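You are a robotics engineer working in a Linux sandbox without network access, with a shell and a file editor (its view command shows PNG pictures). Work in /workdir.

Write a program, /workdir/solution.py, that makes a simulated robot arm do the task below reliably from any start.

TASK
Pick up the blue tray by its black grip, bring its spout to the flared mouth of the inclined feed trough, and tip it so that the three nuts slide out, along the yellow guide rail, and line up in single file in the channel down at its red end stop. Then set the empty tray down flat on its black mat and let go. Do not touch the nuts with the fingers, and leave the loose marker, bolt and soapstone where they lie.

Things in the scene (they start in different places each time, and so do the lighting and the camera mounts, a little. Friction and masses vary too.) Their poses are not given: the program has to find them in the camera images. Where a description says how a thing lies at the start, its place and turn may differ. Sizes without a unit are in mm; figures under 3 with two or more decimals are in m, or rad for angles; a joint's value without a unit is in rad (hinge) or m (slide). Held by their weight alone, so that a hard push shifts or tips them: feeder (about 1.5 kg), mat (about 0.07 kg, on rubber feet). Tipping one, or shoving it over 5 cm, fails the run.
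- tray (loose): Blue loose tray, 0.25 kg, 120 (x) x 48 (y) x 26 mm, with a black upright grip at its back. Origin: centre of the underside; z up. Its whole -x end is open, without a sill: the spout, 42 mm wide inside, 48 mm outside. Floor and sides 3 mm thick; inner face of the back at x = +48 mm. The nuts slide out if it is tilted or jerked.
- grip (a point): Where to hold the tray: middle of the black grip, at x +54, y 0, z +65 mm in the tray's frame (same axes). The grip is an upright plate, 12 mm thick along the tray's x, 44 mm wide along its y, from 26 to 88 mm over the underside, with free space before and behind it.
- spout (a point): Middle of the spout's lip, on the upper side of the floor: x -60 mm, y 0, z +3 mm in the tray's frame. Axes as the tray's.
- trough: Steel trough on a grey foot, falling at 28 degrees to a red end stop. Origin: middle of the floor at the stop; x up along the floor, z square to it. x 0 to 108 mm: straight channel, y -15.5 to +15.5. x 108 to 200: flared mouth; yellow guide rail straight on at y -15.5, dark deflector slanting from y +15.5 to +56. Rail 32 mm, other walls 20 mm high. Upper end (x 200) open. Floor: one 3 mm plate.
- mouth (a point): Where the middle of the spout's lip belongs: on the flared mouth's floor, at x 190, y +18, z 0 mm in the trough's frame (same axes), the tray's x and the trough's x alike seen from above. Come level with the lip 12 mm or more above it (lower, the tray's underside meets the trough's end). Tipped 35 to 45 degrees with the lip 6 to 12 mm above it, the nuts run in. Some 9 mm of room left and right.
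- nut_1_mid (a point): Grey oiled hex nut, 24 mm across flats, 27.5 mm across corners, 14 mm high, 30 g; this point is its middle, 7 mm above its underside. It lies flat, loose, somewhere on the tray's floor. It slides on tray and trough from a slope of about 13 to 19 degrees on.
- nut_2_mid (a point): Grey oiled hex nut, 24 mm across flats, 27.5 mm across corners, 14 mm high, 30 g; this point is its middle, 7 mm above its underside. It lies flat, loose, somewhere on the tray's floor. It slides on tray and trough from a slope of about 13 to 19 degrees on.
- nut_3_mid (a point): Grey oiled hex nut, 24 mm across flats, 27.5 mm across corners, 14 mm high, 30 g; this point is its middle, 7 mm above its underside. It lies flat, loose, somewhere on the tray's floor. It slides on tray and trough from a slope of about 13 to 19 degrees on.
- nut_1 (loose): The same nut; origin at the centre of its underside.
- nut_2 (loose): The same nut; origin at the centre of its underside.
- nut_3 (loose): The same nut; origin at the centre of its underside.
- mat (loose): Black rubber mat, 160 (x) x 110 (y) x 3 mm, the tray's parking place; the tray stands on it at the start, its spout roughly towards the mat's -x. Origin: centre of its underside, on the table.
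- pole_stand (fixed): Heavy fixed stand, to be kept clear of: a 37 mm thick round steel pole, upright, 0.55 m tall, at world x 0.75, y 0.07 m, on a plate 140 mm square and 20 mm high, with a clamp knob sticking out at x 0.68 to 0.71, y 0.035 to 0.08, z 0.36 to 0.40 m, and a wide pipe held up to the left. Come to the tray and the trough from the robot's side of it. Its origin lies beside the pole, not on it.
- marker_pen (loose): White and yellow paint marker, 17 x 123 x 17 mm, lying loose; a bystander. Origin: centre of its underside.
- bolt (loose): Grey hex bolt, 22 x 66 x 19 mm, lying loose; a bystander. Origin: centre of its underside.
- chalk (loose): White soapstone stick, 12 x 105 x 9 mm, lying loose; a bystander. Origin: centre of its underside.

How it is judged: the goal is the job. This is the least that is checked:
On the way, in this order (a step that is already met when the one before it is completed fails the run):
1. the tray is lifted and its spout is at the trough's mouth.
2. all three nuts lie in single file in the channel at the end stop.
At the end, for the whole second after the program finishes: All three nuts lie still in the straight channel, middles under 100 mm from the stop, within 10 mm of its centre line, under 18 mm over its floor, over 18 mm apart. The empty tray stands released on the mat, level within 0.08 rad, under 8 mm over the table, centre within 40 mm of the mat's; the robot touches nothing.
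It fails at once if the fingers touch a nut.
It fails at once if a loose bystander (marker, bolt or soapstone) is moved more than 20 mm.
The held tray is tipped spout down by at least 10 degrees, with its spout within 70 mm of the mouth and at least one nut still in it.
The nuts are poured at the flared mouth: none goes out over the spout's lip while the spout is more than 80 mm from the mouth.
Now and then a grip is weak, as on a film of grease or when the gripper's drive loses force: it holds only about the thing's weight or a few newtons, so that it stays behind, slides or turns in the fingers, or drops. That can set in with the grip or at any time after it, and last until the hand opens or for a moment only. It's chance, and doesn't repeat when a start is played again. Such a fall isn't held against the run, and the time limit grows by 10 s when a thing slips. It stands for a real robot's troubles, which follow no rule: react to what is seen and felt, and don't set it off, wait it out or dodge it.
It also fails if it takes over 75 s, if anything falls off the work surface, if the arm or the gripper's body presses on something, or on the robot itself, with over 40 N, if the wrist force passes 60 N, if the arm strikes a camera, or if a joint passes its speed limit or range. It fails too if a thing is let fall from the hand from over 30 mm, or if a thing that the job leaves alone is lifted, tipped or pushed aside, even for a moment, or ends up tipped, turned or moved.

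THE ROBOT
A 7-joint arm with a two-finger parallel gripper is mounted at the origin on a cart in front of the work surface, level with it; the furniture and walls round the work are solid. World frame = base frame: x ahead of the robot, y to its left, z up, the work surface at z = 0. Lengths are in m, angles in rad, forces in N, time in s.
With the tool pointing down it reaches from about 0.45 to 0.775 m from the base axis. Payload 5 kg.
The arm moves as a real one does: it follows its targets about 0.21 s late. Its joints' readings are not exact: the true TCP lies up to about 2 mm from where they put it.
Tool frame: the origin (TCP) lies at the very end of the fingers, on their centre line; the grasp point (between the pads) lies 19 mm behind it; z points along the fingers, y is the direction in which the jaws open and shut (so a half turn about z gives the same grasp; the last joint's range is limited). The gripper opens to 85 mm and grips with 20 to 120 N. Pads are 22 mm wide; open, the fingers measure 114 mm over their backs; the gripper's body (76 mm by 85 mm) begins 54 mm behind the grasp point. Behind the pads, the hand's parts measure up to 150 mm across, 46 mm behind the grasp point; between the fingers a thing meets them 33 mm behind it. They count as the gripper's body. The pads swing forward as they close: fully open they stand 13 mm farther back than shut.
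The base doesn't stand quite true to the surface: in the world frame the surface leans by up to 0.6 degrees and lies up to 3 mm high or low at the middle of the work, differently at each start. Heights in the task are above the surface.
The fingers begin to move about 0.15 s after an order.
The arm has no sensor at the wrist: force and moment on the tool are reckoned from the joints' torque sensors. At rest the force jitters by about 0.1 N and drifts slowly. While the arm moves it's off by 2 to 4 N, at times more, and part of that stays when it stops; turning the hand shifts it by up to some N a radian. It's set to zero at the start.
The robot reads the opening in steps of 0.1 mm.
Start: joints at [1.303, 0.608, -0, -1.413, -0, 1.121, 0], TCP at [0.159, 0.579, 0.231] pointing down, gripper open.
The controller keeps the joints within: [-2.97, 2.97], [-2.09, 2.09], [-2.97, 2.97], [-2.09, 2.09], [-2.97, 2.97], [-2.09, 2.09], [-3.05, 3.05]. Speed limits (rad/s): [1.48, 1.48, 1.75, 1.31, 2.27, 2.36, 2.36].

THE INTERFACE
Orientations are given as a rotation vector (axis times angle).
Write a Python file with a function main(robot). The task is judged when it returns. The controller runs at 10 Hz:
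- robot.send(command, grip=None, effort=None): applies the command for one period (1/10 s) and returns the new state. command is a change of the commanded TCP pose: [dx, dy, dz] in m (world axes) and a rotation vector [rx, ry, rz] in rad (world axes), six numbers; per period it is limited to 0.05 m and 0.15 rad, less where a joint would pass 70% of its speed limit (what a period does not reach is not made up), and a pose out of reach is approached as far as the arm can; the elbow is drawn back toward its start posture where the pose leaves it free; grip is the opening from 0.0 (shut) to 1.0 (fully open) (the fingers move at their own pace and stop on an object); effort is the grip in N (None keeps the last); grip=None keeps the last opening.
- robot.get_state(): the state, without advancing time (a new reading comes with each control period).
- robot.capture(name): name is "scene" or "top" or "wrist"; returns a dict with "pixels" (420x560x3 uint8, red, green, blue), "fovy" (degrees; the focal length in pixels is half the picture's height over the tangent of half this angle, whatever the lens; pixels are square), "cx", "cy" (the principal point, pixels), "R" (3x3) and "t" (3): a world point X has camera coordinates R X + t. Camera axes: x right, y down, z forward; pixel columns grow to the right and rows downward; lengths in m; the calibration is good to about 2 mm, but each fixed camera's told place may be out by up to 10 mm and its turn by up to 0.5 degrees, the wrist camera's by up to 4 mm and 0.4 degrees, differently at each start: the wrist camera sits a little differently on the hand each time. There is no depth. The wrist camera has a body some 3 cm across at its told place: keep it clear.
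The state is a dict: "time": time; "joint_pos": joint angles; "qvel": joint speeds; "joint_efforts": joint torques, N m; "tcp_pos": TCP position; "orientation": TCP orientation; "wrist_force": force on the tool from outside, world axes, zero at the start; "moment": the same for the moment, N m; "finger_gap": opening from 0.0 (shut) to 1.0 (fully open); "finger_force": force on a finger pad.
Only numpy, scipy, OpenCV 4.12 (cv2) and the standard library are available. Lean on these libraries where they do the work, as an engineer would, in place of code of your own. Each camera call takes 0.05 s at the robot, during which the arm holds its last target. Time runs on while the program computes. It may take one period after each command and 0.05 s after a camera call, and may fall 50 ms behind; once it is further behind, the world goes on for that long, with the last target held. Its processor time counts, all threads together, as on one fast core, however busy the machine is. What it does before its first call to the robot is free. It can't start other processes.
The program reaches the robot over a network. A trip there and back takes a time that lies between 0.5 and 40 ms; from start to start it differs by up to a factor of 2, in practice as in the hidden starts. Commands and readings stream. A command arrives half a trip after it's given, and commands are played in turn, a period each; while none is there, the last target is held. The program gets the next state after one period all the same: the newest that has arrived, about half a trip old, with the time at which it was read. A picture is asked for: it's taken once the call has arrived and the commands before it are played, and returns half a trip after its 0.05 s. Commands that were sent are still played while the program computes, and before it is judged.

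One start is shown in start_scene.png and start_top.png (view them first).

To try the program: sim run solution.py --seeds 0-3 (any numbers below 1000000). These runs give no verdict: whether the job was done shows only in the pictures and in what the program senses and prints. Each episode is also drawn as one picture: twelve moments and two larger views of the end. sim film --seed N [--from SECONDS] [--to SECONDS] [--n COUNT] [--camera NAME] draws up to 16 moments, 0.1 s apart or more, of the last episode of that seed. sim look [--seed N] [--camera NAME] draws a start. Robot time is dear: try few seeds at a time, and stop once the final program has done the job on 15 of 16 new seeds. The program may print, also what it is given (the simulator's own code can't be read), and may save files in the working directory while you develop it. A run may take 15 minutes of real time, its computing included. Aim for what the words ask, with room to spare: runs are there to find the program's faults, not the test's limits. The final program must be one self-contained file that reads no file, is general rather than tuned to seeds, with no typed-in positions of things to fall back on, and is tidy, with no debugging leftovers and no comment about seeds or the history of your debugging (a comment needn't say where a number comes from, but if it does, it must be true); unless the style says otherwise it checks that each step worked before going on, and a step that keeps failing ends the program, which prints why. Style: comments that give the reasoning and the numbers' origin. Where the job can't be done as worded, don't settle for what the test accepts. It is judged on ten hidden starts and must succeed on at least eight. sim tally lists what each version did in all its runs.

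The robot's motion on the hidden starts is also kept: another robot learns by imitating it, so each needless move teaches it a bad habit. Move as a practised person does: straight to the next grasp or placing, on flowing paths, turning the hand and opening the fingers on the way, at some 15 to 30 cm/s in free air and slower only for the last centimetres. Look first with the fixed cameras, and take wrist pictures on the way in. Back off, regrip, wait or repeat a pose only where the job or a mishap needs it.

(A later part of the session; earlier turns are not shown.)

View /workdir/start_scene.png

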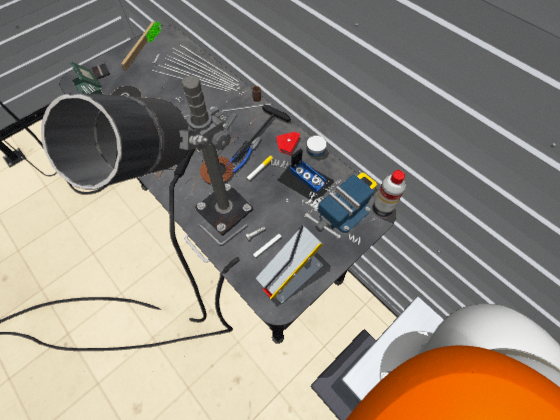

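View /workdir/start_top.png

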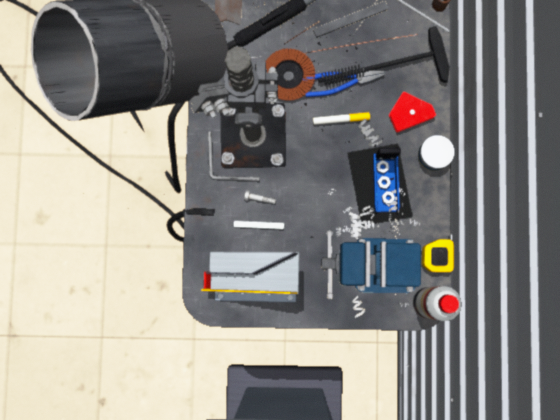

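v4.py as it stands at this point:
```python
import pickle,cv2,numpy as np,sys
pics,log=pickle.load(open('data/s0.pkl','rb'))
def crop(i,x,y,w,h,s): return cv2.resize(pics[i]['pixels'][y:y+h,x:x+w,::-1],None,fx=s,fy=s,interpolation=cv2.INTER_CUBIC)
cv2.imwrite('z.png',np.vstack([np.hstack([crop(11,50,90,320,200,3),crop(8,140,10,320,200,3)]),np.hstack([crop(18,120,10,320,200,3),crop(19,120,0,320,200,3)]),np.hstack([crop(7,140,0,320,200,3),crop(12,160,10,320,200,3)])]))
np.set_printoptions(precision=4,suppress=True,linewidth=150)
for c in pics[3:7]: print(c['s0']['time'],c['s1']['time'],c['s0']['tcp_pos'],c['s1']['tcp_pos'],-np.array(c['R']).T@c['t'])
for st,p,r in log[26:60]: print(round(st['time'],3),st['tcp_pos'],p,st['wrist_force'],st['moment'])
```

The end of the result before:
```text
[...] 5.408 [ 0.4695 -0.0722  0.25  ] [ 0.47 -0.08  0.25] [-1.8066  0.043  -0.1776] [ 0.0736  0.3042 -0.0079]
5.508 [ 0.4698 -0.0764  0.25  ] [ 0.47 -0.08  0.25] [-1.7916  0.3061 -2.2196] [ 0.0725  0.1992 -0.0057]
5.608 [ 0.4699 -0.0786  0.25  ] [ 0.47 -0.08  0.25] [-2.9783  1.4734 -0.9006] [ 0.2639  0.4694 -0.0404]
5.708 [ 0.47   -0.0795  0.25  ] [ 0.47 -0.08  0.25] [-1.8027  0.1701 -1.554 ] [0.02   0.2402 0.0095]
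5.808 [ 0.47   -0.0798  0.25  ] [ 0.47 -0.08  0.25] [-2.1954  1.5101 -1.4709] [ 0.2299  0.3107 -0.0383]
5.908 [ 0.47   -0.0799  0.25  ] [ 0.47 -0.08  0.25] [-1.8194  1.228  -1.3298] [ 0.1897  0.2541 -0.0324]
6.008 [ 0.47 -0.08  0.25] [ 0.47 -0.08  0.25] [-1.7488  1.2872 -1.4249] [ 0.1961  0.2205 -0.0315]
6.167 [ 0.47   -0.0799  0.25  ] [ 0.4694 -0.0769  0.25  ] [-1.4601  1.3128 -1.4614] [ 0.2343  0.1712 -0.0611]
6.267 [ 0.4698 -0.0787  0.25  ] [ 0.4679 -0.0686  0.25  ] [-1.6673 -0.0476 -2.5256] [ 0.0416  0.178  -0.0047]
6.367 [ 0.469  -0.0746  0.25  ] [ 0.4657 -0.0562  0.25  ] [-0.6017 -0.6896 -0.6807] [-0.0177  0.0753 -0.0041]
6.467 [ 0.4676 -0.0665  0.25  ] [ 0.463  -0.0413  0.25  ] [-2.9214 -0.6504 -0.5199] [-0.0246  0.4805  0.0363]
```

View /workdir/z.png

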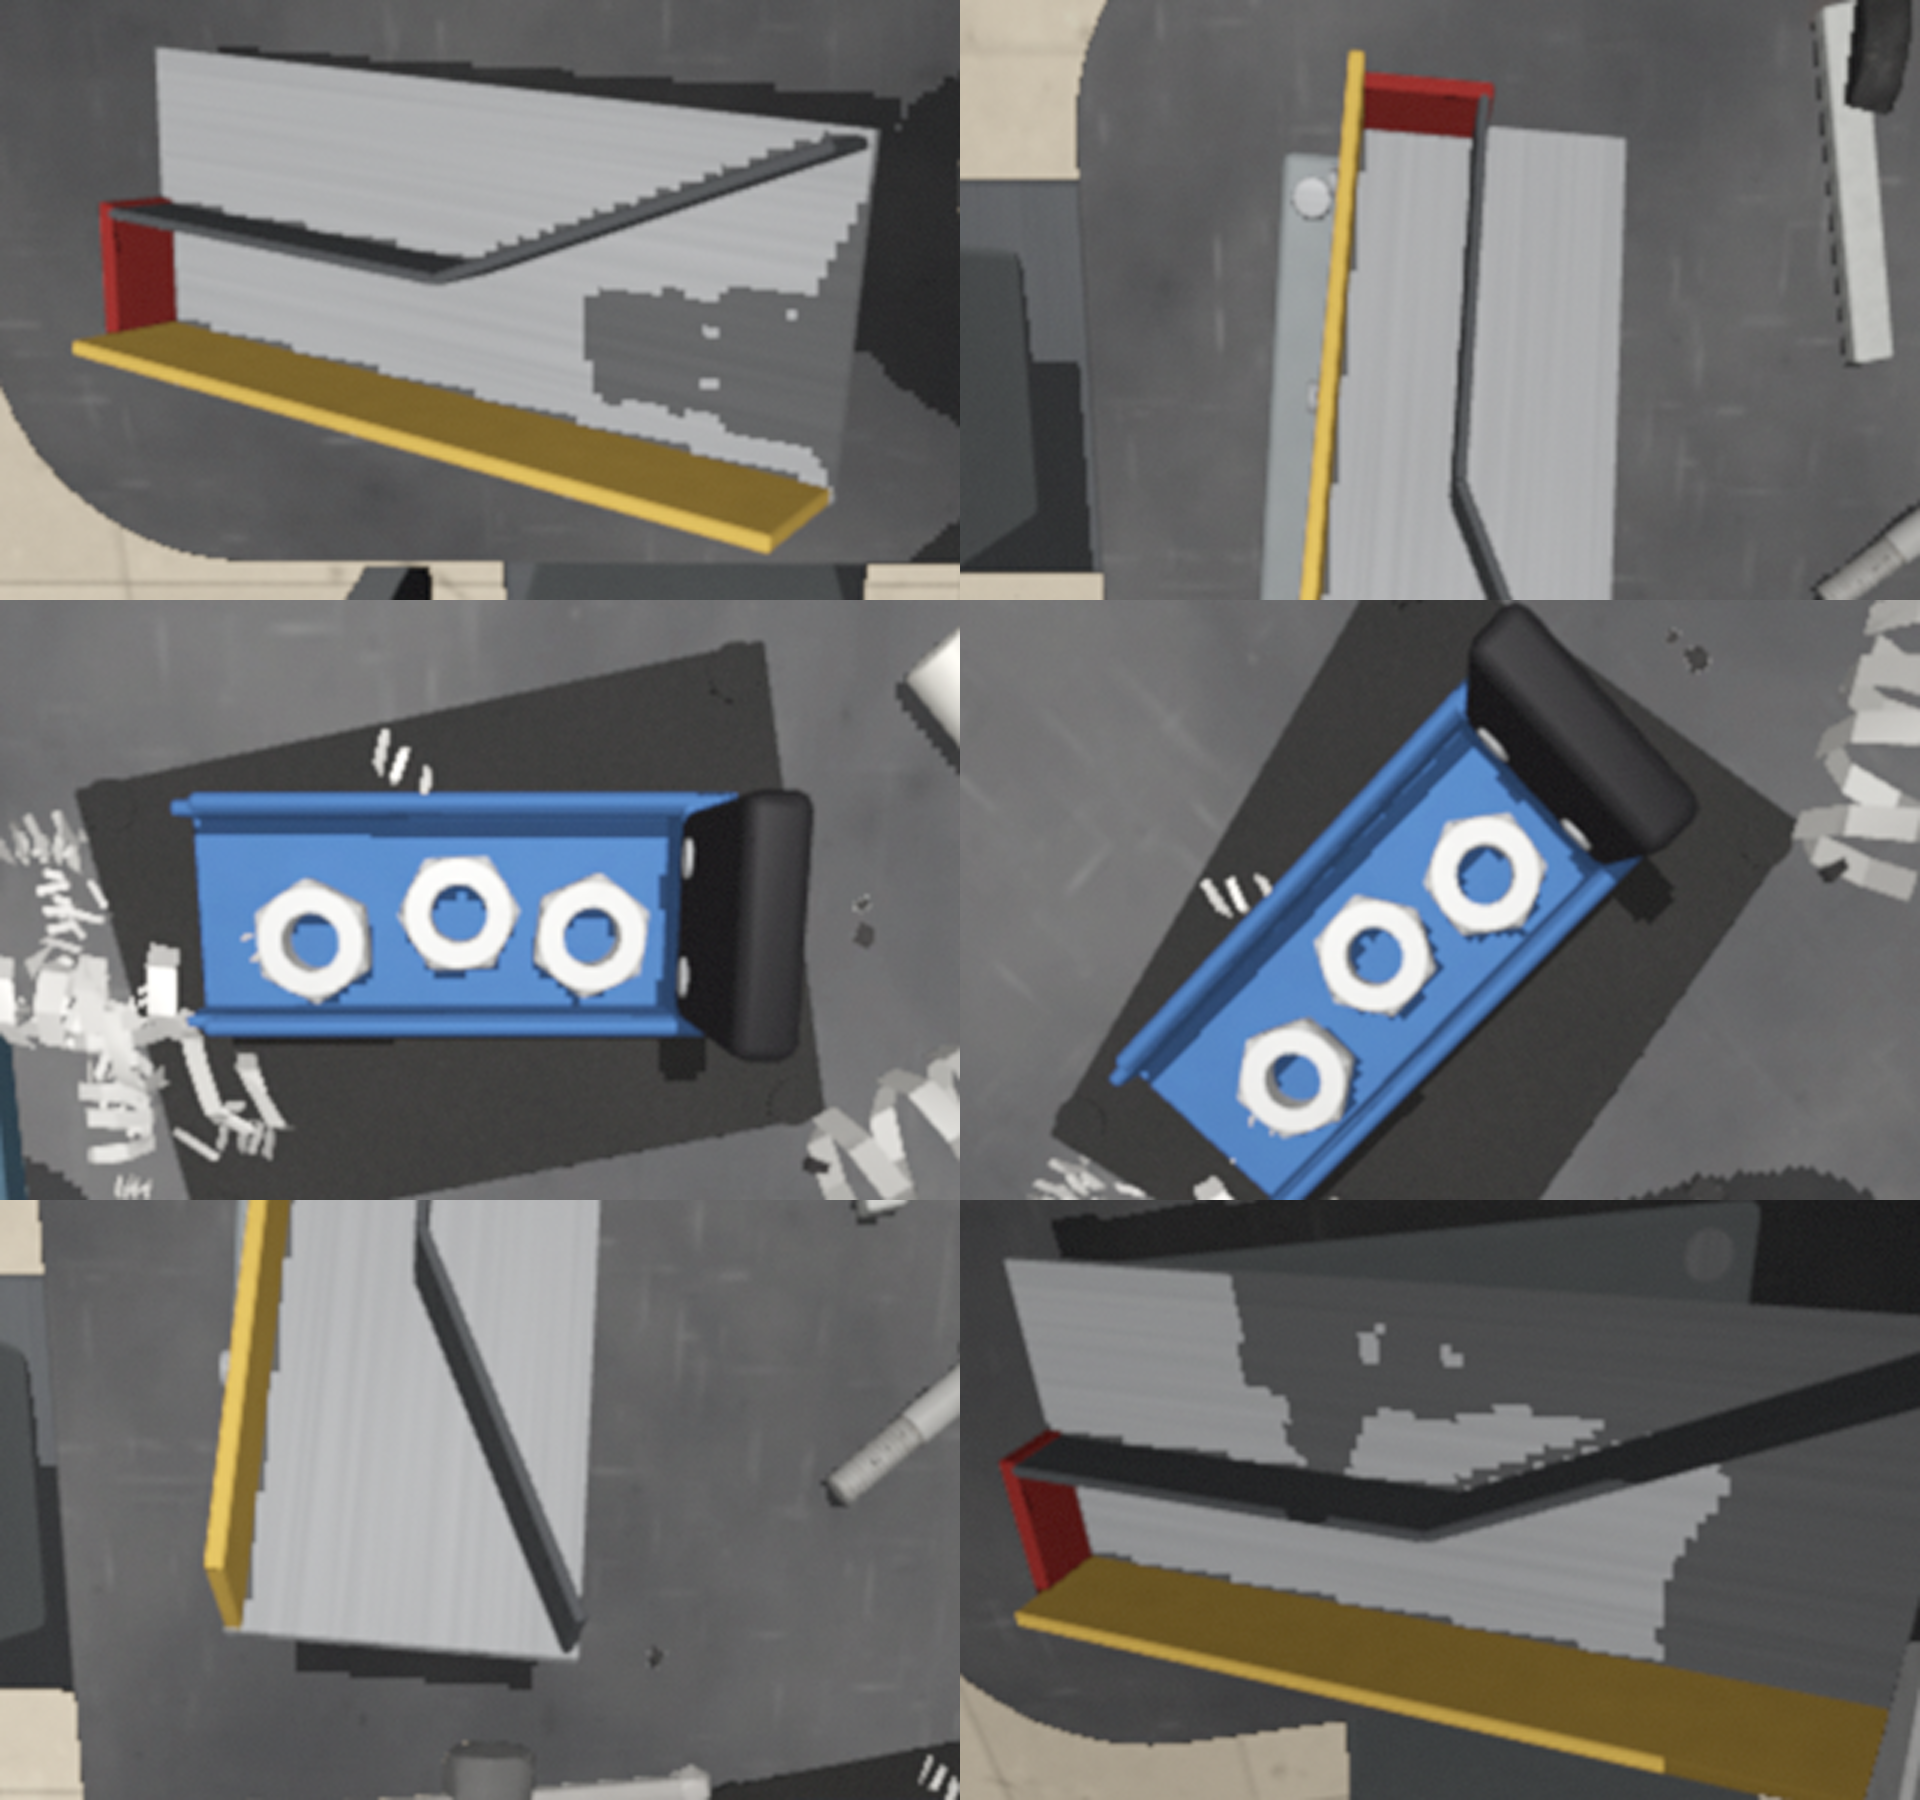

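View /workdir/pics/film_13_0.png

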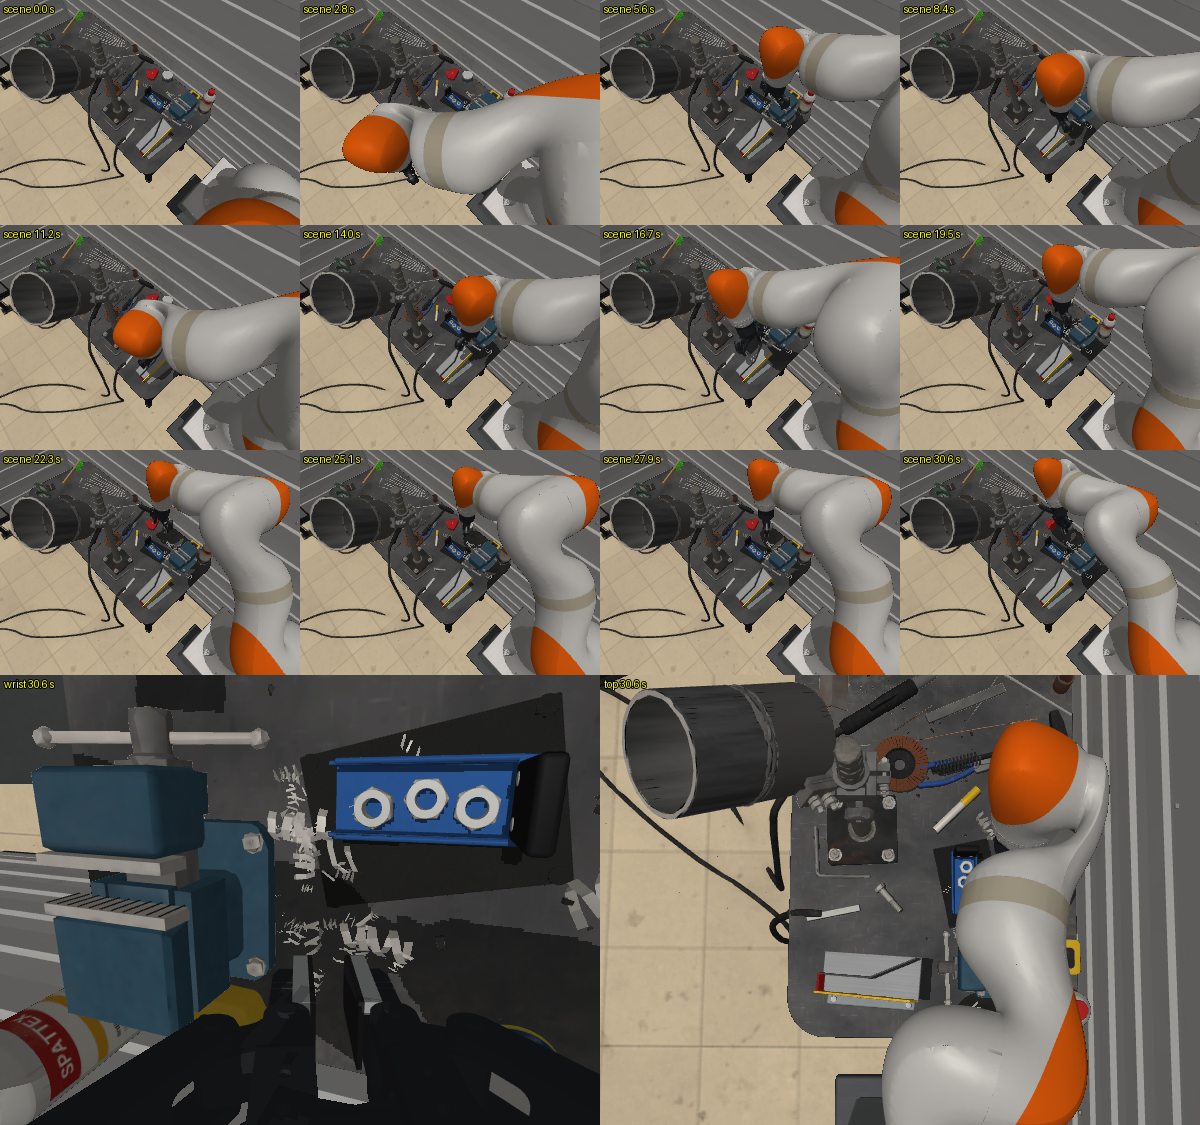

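```bash
cd /workdir; cat > percep.py <<'E'
import cv2
import numpy as np
from scipy.spatial.transform import Rotation

MM = 1e-3
DEG = np.pi / 180
K1 = dict(top=0., scene=0., wrist=0.)

def pose(xyz=(0, 0, 0), rotvec=(0, 0, 0)):
    """4x4 transform; stacks of vectors give a stack of transforms."""
    xyz = np.asarray(xyz, float)
    T = np.zeros(xyz.shape[:-1] + (4, 4))
    T[..., :3, :3] = Rotation.from_rotvec(np.array(rotvec, float)).as_matrix()
    T[..., :3, 3] = xyz
    T[..., 3, 3] = 1
    return T

def apply(T, points):
    return points @ np.swapaxes(T[..., :3, :3], -1, -2) + T[..., None, :3, 3]

def heading(T):
    return np.arctan2(T[1, 0], T[0, 0])

inv = np.linalg.inv

BLUE, YELLOW, RED, DARK, STEEL, NOTHING, HAND = range(7)

class Shape:
    def __init__(self, *parts, spacing=4 * MM):
        self.colour = np.array([p[0] for p in parts])
        bounds = np.array([p[1:4] for p in parts], float) * MM
        self.low, self.high = bounds[..., 0], bounds[..., 1]
        frames = np.array([p[4] if len(p) > 4 else np.eye(4) for p in parts])
        self.to_box = inv(frames)
        points, tangents, ids = [], [], []
        for b,(T, low, high) in enumerate(zip(frames, self.low, self.high)):
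            for axis in range(3):
                count = max(1, round((high[axis] - low[axis]) / spacing))
                along = low[axis] + (np.arange(count) + 0.5) / count * (high[axis] - low[axis])
                for k,corner in enumerate(((0, 0), (0, 1), (1, 0), (1, 1))):
                    edge = np.tile(np.where(np.insert(corner, axis, 0), high, low), (count, 1))
                    edge[:, axis] = along
                    points.append(apply(T, edge))
                    tangents.append(np.tile(T[:3, axis], (count, 1)))
                    ids += [b*100+axis*10+k]*count
        self.points, self.tangents = np.vstack(points), np.vstack(tangents)
        self.ids=np.array(ids)

    def cast(self, from_camera, rays):
        T = self.to_box @ from_camera
        step = 1 / (T[:, :3, :3] @ rays.T + 1e-12)
        a = (self.low - T[:, :3, 3])[..., None] * step
        b = (self.high - T[:, :3, 3])[..., None] * step
        enter, leave = np.minimum(a, b).max(1), np.maximum(a, b).min(1)
        depth = np.where((enter < leave) & (enter > 0), enter, np.inf)
        nearest = depth.min(0)
        return np.where(np.isfinite(nearest), self.colour[depth.argmin(0)], NOTHING), nearest

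TRAY = Shape(
    (BLUE, (-60, 60), (-24, 24), (0, 3)),
    (BLUE, (-60, 60), (21, 24), (3, 26)),
    (BLUE, (-60, 60), (-24, -21), (3, 26)),
    (BLUE, (-56, 58), (21, 25.5), (23, 26)),
    (BLUE, (-56, 58), (-25.5, -21), (23, 26)),
    (BLUE, (48, 60), (-21, 21), (3, 26)),
    (DARK, (48, 60), (-22, 22), (26, 88)))
TROUGH = Shape(
    (STEEL, (-3, 200), (-18.5, 59), (-3, 0)),
    (YELLOW, (-3, 200), (-18.5, -15.5), (0, 32)),
    (RED, (-4, 0), (-15.5, 18.5), (0, 20)),
    (DARK, (0, 108), (15.5, 18.5), (0, 20)),
    (DARK, (0, 100.5), (0, 3), (0, 20), pose((.108, .0155, 0), (0, 0, np.arctan2(40.5, 92)))))
MAT = Shape((DARK, (-80, 80), (-55, 55), (0, 3)))
SLOPE = 28 * DEG
FOOT = 0.03

def hand_shape(gap):
    g = gap * 85 / 2
    return Shape((HAND, (-14, 14), (g - 2, g + 16), (-50, 2)),
                 (HAND, (-14, 14), (-g - 16, -g + 2), (-50, 2)),
                 (HAND, (-22, 22), (g - 2, 75), (-100, -40)),
                 (HAND, (-22, 22), (-75, -g + 2), (-100, -40)),
                 (HAND, (-38, 38), (-45, 45), (-130, -73)), spacing=1)

class Picture:
    def __init__(self, name, shot):
        self.name = name
        self.rgb = np.asarray(shot["pixels"], np.uint8)
        self.focal = self.rgb.shape[0] / 2 / np.tan(shot["fovy"] * DEG / 2)
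        self.centre = np.array([shot["cx"], shot["cy"]])
        view = np.eye(4)
        view[:3, :3], view[:3, 3] = shot["R"], shot["t"]
        self.told = inv(view)
        self.k1=K1[name]

    def project(self, points):
        p=points[..., :2] / np.maximum(points[..., 2:], 0.01)
        p=p*(1+self.k1*np.minimum((p*p).sum(-1,keepdims=True),1))
        return p * self.focal + self.centre

    def rays(self, pixels):
        d=(pixels - self.centre) / self.focal
        p=d
        for _ in range(6 if self.k1 else 0): p=d/(1+self.k1*np.minimum((p*p).sum(-1,keepdims=True),1))
        return np.c_[p, np.ones(len(pixels))]

    def sample(self, pixels):
        return cv2.remap(self.rgb, pixels.astype(np.float32), None, cv2.INTER_LINEAR, borderMode=cv2.BORDER_REPLICATE).astype(np.float32)

def cues(rgb):
    r, g, b = np.moveaxis(rgb.astype(np.float32), -1, 0)
    total = r + g + b + 30
    light = np.log(total)
    return np.stack([(b - r) / total / 0.3, (np.minimum(r, g) - b) / total / 0.2,
                     (r - g) / total / 0.4, -light, light])

class Scene:
    NAMES = ("top", "scene", "wrist", "joints", "table", "trough", "mat", "tray")
    SHAPES = dict(trough=TROUGH, mat=MAT, tray=TRAY)
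    def __init__(self, mount):
        self.mount = mount
        self.slot = {n: np.arange(6 * i, 6 * i + 6) for i, n in enumerate(self.NAMES)}
        self.x = np.zeros(6 * len(self.NAMES))
        self.cov = np.eye(len(self.x))
        self.anchor = {}
        self.held = False
        for n in ("top", "scene"):
            self.reset(n, [6] * 3, [0.3] * 3)
        self.reset("wrist", [2.5] * 3, [0.25] * 3)
        self.reset("table", [0.01, 0.01, 2], [0.35, 0.35, 0.01], pose((0.55, 0, 0)), pose((-0.55, 0, 0)))

    def reset(self, name, mm, degrees, before=np.eye(4), after=np.eye(4)):
        i = self.slot[name]
        self.x[i] = 0
        self.cov[i, :] = self.cov[:, i] = 0
        self.cov[i, i] = np.r_[np.array(mm) * MM, np.array(degrees) * DEG] ** 2
        self.anchor[name] = before, after

    def local(self, name, x=None):
        v = (self.x if x is None else x)[..., self.slot[name]]
        before, after = self.anchor[name]
        return before @ pose(v[..., :3], v[..., 3:]) @ after

    def world(self, name, x=None):
        return self.local("table", x) @ self.local(name, x)

    def hand(self, picture, x=None):
        return picture.told @ inv(self.mount) @ self.local("joints", x)

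    def camera(self, picture, x=None):
        if picture.name == "wrist":
            return self.hand(picture, x) @ self.mount @ self.local("wrist", x)
        return picture.told @ self.local(picture.name, x)

    def in_camera(self, picture, name, x=None):
        if name == "tray" and self.held:
            return inv(self.camera(picture, x)) @ self.hand(picture, x) @ self.local(name, x)
        return inv(self.camera(picture, x)) @ self.world(name, x)

    def outline(self, picture, name, screens):
        shape, T = self.SHAPES[name], self.in_camera(picture, name)
        uv = picture.project(apply(T, shape.points))
        along = picture.project(apply(T, shape.points + MM * shape.tangents)) - uv
        normal = along[:, ::-1] * (1, -1) / (np.linalg.norm(along, axis=1, keepdims=True) + 1e-9)
        a, depth_a = shape.cast(inv(T), picture.rays(uv - 0.05 * normal))
        b, depth_b = shape.cast(inv(T), picture.rays(uv + 0.05 * normal))
        keep = (a != b) & np.all((uv > 4) & (uv < np.array(picture.rgb.shape[1::-1]) - 5), axis=1)
        for screen, S in screens:
            keep &= screen.cast(inv(S), picture.rays(uv))[1] > np.minimum(depth_a, depth_b)
        normal *= np.where(a < b, -1, 1)[:, None]
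        self.ids=shape.ids[keep]
        return shape.points[keep], uv[keep], normal[keep], np.minimum(a, b)[keep]

    def fit(self, picture, name, screens=(), reach=None):
        prior, info = self.x.copy(), inv(self.cov)
        n = len(self.x)
        free = np.concatenate([self.slot[k] for k in {picture.name, "joints", "table", name}])
        nudge = np.vstack([np.zeros(n), 1e-5 * np.eye(n)[free]])
        while True:
            points, uv, normal, colour = self.outline(picture, name, screens)
            if len(points) < 20:
                self.x = prior
                return 0
            moved = picture.project(apply(self.in_camera(picture, name, self.x + nudge), points))
            J = np.zeros((len(points), n))
            J[:, free] = ((moved[1:] - moved[0]) * normal).sum(-1).T / 1e-5
            if reach is None:
                reach = np.clip(3 * np.sqrt(((J @ self.cov) * J).sum(1).max()), 5, 32)
            offsets = np.arange(-round(reach) - 1.5, round(reach) + 2, 0.5)
            profile = cues(picture.sample(uv[:, None] + offsets[:, None] * normal[:, None]))[colour, np.arange(len(uv))]
            rise = profile[:, 4:] - profile[:, :-4]
            at = offsets[2:-2]
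            best = (rise * np.exp(-0.5 * (at / reach) ** 2))[:, 1:-1].argmax(1) + 1
            l, m, r = (rise[np.arange(len(uv)), best + k] for k in (-1, 0, 1))
            shift = at[best] + 0.5 * np.clip(0.5 * (r - l) / np.maximum(2 * m - l - r, 1e-6), -1, 1)
            found = m > 0.2
            if reach > 6 and name != "mat":
                found &= colour < DARK
            step = np.zeros(n)
            for scale in (reach, reach / 2, reach / 4):
                weight = found / (1 + ((shift - J @ step) / scale) ** 2) ** 2 / 1.5 ** 2
                H = info + (J.T * weight) @ J
                step = np.linalg.solve(H, J.T @ (weight * shift) - info @ (self.x - prior))
            self.x = self.x + step
            if reach <= 3:
                break
            reach = max(3, reach * 0.55)
        res=shift - J @ step
        agree = found & (np.abs(res) < 1.5)
        self.dbg=(uv,normal,shift,found,res,colour,self.ids)
        q=agree[colour==colour.min()].mean() if name!='trough' else agree[colour<DARK].mean()
        if q<0.5:
            self.x=prior
        else:
            self.cov = inv(H)
        return q

def blobs(picture, scene, colour, height):
    mask = (cues(picture.rgb)[colour] > 0.6).astype(np.uint8)
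E
cat > cal.py <<'E'
import pickle,sys,time
from percep import *
import percep
np.set_printoptions(precision=4,suppress=True,linewidth=170)
pics,log=pickle.load(open('data/s0.pkl','rb'))
def tcp(s): return pose(s['tcp_pos'],s['orientation'])
def run(show=False):
    P=[Picture(c['name'],c) for c in pics]
    mount=inv(tcp(pics[2]['s1']))@P[2].told
    S=Scene(mount)
    S.reset('trough',[15,15,10],[1,1,4],pose((.447,.135,FOOT),(0,0,-94*DEG)),pose(rotvec=(0,-SLOPE,0)))
    S.reset('tray',[15,15,.3],[.1,.1,4],pose((.635,-.135,.003),(0,0,0)))
    ims=[];allr={};cost=[]
    for i in [0,1,8,4,5,7,9,10,11,12,13,3,6,17,14,15,16,18,19,20,21]:
        p=P[i];S.reset('joints',[.7]*3,[.1]*3)
        im=cv2.resize(p.rgb[...,::-1],None,fx=2,fy=2,interpolation=cv2.INTER_CUBIC)
        scr=[(hand_shape(pics[i]['s1']['finger_gap']),inv(mount))] if p.name=='wrist' else []
        for n in (['trough','tray'] if i<2 else ['trough'] if i<14 else ['tray']):
            t=time.process_time();q=S.fit(p,n,scr);t=time.process_time()-t
            uv,nm,sh,f,res,col,ids=S.dbg
            if i>1: cost.append(np.mean(np.minimum(res[f&(col<3)]**2,1)))
            if show: print(i,n,round(q,2),len(uv),round(t,3),S.world(n)[:3,3],round(heading(S.world(n))/DEG,2),S.x[S.slot['joints']]*1e3,S.x[S.slot['wrist']]*1e3,round(cost[-1],3) if cost else 0)
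            for u,ff,r,k,nn in zip(uv,f,res,ids,nm):
                cv2.circle(im,tuple(int(v) for v in (u*2+.5)*16),16,(0,255,0) if ff and abs(r)<1 else (0,0,255),-1,cv2.LINE_AA,4)
                if ff and i>1 and abs(r)<3: allr.setdefault((n,int(k)),[]).append(r)
        ims.append(im)
    if show:
        for k in sorted(allr): 
            if len(allr[k])>8: print(k,len(allr[k]),round(np.median(allr[k]),2),round(np.std(allr[k]),2))
        for n in S.NAMES:
            print(n,S.x[S.slot[n]]*1e3,np.sqrt(np.diag(S.cov))[S.slot[n]]*1e3)
        cv2.imwrite('z.png',np.vstack([np.hstack([ims[k][:620] for k in r]) for r in ((0,2),(8,9),(17,18))]))
    return np.mean(cost)
for k in (-.15,-.1,-.07,-.04,-.02,0,.02,.04,.08):
    K1['wrist']=k;print(k,run())
K1['wrist']=float(sys.argv[1]);run(True)
E
python3 cal.py 0
```

View /workdir/z.png

```text
-0.15 0.3925395544112201
-0.1 0.33137556346443886
-0.07 0.29486156972692473
-0.04 0.2704325206171627
-0.02 0.26194925723318074
0 0.25047399762289246
0.02 0.24824035882970005
0.04 0.2584547706581152
0.08 0.2951357796660159
0 trough 0.92 405 0.012 [0.4495 0.1379 0.0451] -94.62 [0. 0. 0. 0. 0. 0.] [0. 0. 0. 0. 0. 0.] 0
0 tray 0.95 154 0.006 [ 0.6411 -0.1312  0.0037] 1.1 [0. 0. 0. 0. 0. 0.] [0. 0. 0. 0. 0. 0.] 0
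1 trough 0.93 436 0.016 [0.4433 0.1384 0.043 ] -94.55 [0. 0. 0. 0. 0. 0.] [0. 0. 0. 0. 0. 0.] 0
1 tray 0.99 155 0.01 [ 0.6357 -0.1293  0.0043] 0.94 [0. 0. 0. 0. 0. 0.] [0. 0. 0. 0. 0. 0.] 0
8 trough 0.98 260 0.023 [0.4456 0.1367 0.0381] -94.56 [ 0.0383 -0.0591  0.0369  0.1102  0.0933 -0.0355] [-0.7539 -0.5958  0.3238  0.8918 -0.9723 -0.3525] 0.227
4 trough 0.97 267 0.012 [0.4457 0.1369 0.0383] -94.57 [-0.1545 -0.0035  0.0569 -0.0835 -0.1729 -0.0252] [-0.6982 -0.574   0.4066  0.965  -0.655  -0.3694] 0.232
5 trough 1.0 282 0.011 [0.4459 0.137  0.0384] -94.57 [-0.0681 -0.2188 -0.0513  0.117  -0.0078 -0.437 ] [-0.7634 -0.5357  0.3983  1.1528 -0.3577 -0.8023] 0.148
7 trough 1.0 168 0.011 [0.4461 0.137  0.0384] -94.54 [ 0.2199 -0.3276  0.0684  0.4289  0.1029 -0.4414] [-0.7536 -0.6832  0.4082  0.9767  0.008  -1.5348] 0.148
9 trough 0.96 350 0.034 [0.4468 0.139  0.0382] -94.57 [ 0.0827  0.1459 -0.2843  0.1585 -0.0964 -0.9288] [-0.1358 -2.8073 -0.3827  0.3521  0.173  -1.7143] 0.224
10 trough 0.91 337 0.022 [0.4471 0.1392 0.0367] -94.57 [-0.1655  0.424   0.2413 -0.2522  0.1905  0.1728] [ 0.3274 -3.2318  1.217   1.1013 -0.4028 -1.6959] 0.267
11 trough 0.9 325 0.013 [0.4469 0.1388 0.0361] -94.56 [-0.2208 -0.6793  0.4446  0.7279  0.0198 -0.6959] [ 0.1916 -3.0999  2.0371  1.1007 -0.5584 -1.9821] 0.288
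12 trough 0.89 345 0.022 [0.4466 0.1388 0.0357] -94.49 [-0.2642  0.062  -0.6568  0.6758  0.6717 -0.6377] [ 0.2912 -2.9131  2.3126  1.5897 -0.9794 -3.1735] 0.338
13 trough 0.9 275 0.012 [0.4467 0.1388 0.0358] -94.49 [-0.2941 -0.6515  0.425  -0.2679 -0.0377  0.5903] [ 0.0579 -2.8792  2.3551  1.7276 -0.3782 -2.9851] 0.29
3 trough 0.97 135 0.004 [0.4465 0.1388 0.0358] -94.45 [-0.4452  0.3941  0.0072 -0.2606 -0.617   0.048 ] [ 0.0878 -2.8333  2.3824  1.5436 -0.4406 -3.5856] 0.203
6 trough 1.0 202 0.003 [0.4465 0.1388 0.0358] -94.45 [ 0.1582 -0.141  -0.0135  0.1661  0.1625 -0.406 ] [ 0.0903 -2.8577  2.374   1.5784 -0.4191 -3.7809] 0.088
17 tray 0.83 150 0.005 [ 0.6404 -0.129   0.0048] 0.44 [ 0.4594 -0.3964  0.2671  0.5966  0.3767 -0.527 ] [ 0.1187 -3.0166  2.6889  1.6355 -0.5197 -4.2764] 0.343
14 tray 0.95 153 0.003 [ 0.6404 -0.129   0.0048] 0.41 [-0.0329 -0.0319 -0.0149  0.1651 -0.121  -0.107 ] [ 0.1679 -3.0456  2.6635  1.5053 -0.6819 -4.3041] 0.167
15 tray 0.94 159 0.003 [ 0.6405 -0.129   0.0049] 0.41 [ 0.0992 -0.1604  0.1226  0.3106 -0.0185 -0.0927] [ 0.2009 -3.1023  2.7128  1.3766 -0.8086 -4.3468] 0.184
16 tray 0.82 155 0.003 [ 0.6405 -0.129   0.0051] 0.4 [ 0.2536 -0.2179  0.2469  0.3825  0.1262 -0.2211] [ 0.2231 -3.1649  2.7726  1.2659 -0.8742 -4.3955] 0.361
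18 tray 0.79 149 0.004 [ 0.6407 -0.129   0.0052] 0.38 [ 0.2159 -0.6325  0.2751  0.4698  0.0785 -0.4155] [ 0.1004 -3.1963  2.81    1.3042 -0.4358 -4.4526] 0.31
19 tray 0.81 145 0.004 [ 0.6407 -0.1292  0.0053] 0.35 [ 0.1626 -0.4926  0.2524  0.374   0.0139 -0.446 ] [ 0.0071 -3.1911  2.8904  1.2032 -0.3116 -4.3012] 0.326
20 tray 0.91 135 0.004 [ 0.6407 -0.1293  0.0054] 0.33 [-0.1031 -0.2838  0.2287  0.2317 -0.0846 -0.3036] [-0.0191 -3.1407  2.9574  1.1818 -0.3366 -4.3028] 0.321
21 tray 0.78 147 0.004 [ 0.6407 -0.1293  0.0055] 0.34 [0.1036 0.0251 0.0451 0.1601 0.0921 0.0064] [ 0.0104 -3.1356  2.9385  1.1866 -0.3983 -4.3652] 0.292
('tray', 2) 60 -0.09 0.19
('tray', 10) 12 -0.24 0.19
('tray', 11) 70 -0.35 0.27
('tray', 120) 36 0.37 0.67
('tray', 220) 10 0.94 0.77
('tray', 221) 33 0.24 0.79
('tray', 303) 163 -0.13 0.3
('tray', 400) 28 -0.47 0.19
('tray', 401) 188 -0.2 0.26
('tray', 511) 80 -0.36 0.49
('tray', 601) 21 1.32 1.19
('tray', 603) 14 1.89 0.66
('tray', 610) 88 -0.33 0.77
('tray', 613) 76 1.27 0.95
('tray', 620) 62 1.68 1.99
('tray', 621) 29 -1.33 2.17
('tray', 622) 10 0.71 0.34
('tray', 623) 29 2.18 0.35
('trough', 2) 176 -0.37 0.21
('trough', 3) 253 -0.08 0.27
('trough', 11) 79 -0.13 0.47
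('trough', 12) 104 -0.03 0.42
('trough', 13) 23 0.28 0.46
('trough', 101) 406 0.01 0.31
('trough', 102) 443 0.25 0.25
('trough', 121) 19 0.93 1.08
('trough', 122) 39 0.41 0.32
('trough', 123) 9 0.39 0.3
('trough', 211) 64 1.59 0.49
('trough', 212) 50 -0.08 0.37
('trough', 221) 26 -0.64 0.32
('trough', 222) 40 -0.36 0.34
('trough', 223) 25 -0.83 0.23
('trough', 300) 72 0.07 0.21
('trough', 301) 190 0.92 0.81
('trough', 302) 165 0.37 0.43
('trough', 303) 68 -0.0 0.33
('trough', 320) 15 -0.15 0.32
('trough', 321) 25 -0.83 0.23
('trough', 322) 30 0.42 0.36
('trough', 400) 150 0.06 0.28
('trough', 401) 71 0.68 0.37
('trough', 402) 72 0.95 0.53
('trough', 403) 142 0.58 0.77
('trough', 420) 30 0.42 0.36
('trough', 423) 21 1.51 0.71
top [-2.4917  2.6693  7.6133 -2.5408  3.3936 -2.4492] [4.0933 3.9921 2.959  3.0253 3.0654 2.2494]
scene [-4.8133 -1.4756  4.5003  3.7885 -0.4738 -0.4035] [3.292  3.2833 2.8953 3.2689 3.2934 2.9185]
wrist [ 0.0104 -3.1356  2.9385  1.1866 -0.3983 -4.3652] [0.5955 0.6368 0.9177 1.8855 1.8211 2.1526]
joints [0.1036 0.0251 0.0451 0.1601 0.0921 0.0064] [0.3601 0.4754 0.5451 1.6443 1.6512 1.5927]
table [ 0.      0.      1.9379  0.3306 -5.8403 -0.    ] [0.01   0.01   1.0742 3.8071 3.5433 0.1745]
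trough [-3.7066 -0.5896  3.8703  5.1804  7.6538 -1.5385] [0.3737 0.442  1.2477 3.8884 4.2713 2.3632]
mat [0. 0. 0. 0. 0. 0.] [1000. 1000. 1000. 1000. 1000. 1000.]
tray [ 5.7011  5.6762  0.0397  0.0795 -0.3281  5.9169] [0.3985 0.3957 0.2975 1.6987 1.6918 2.6371]
```

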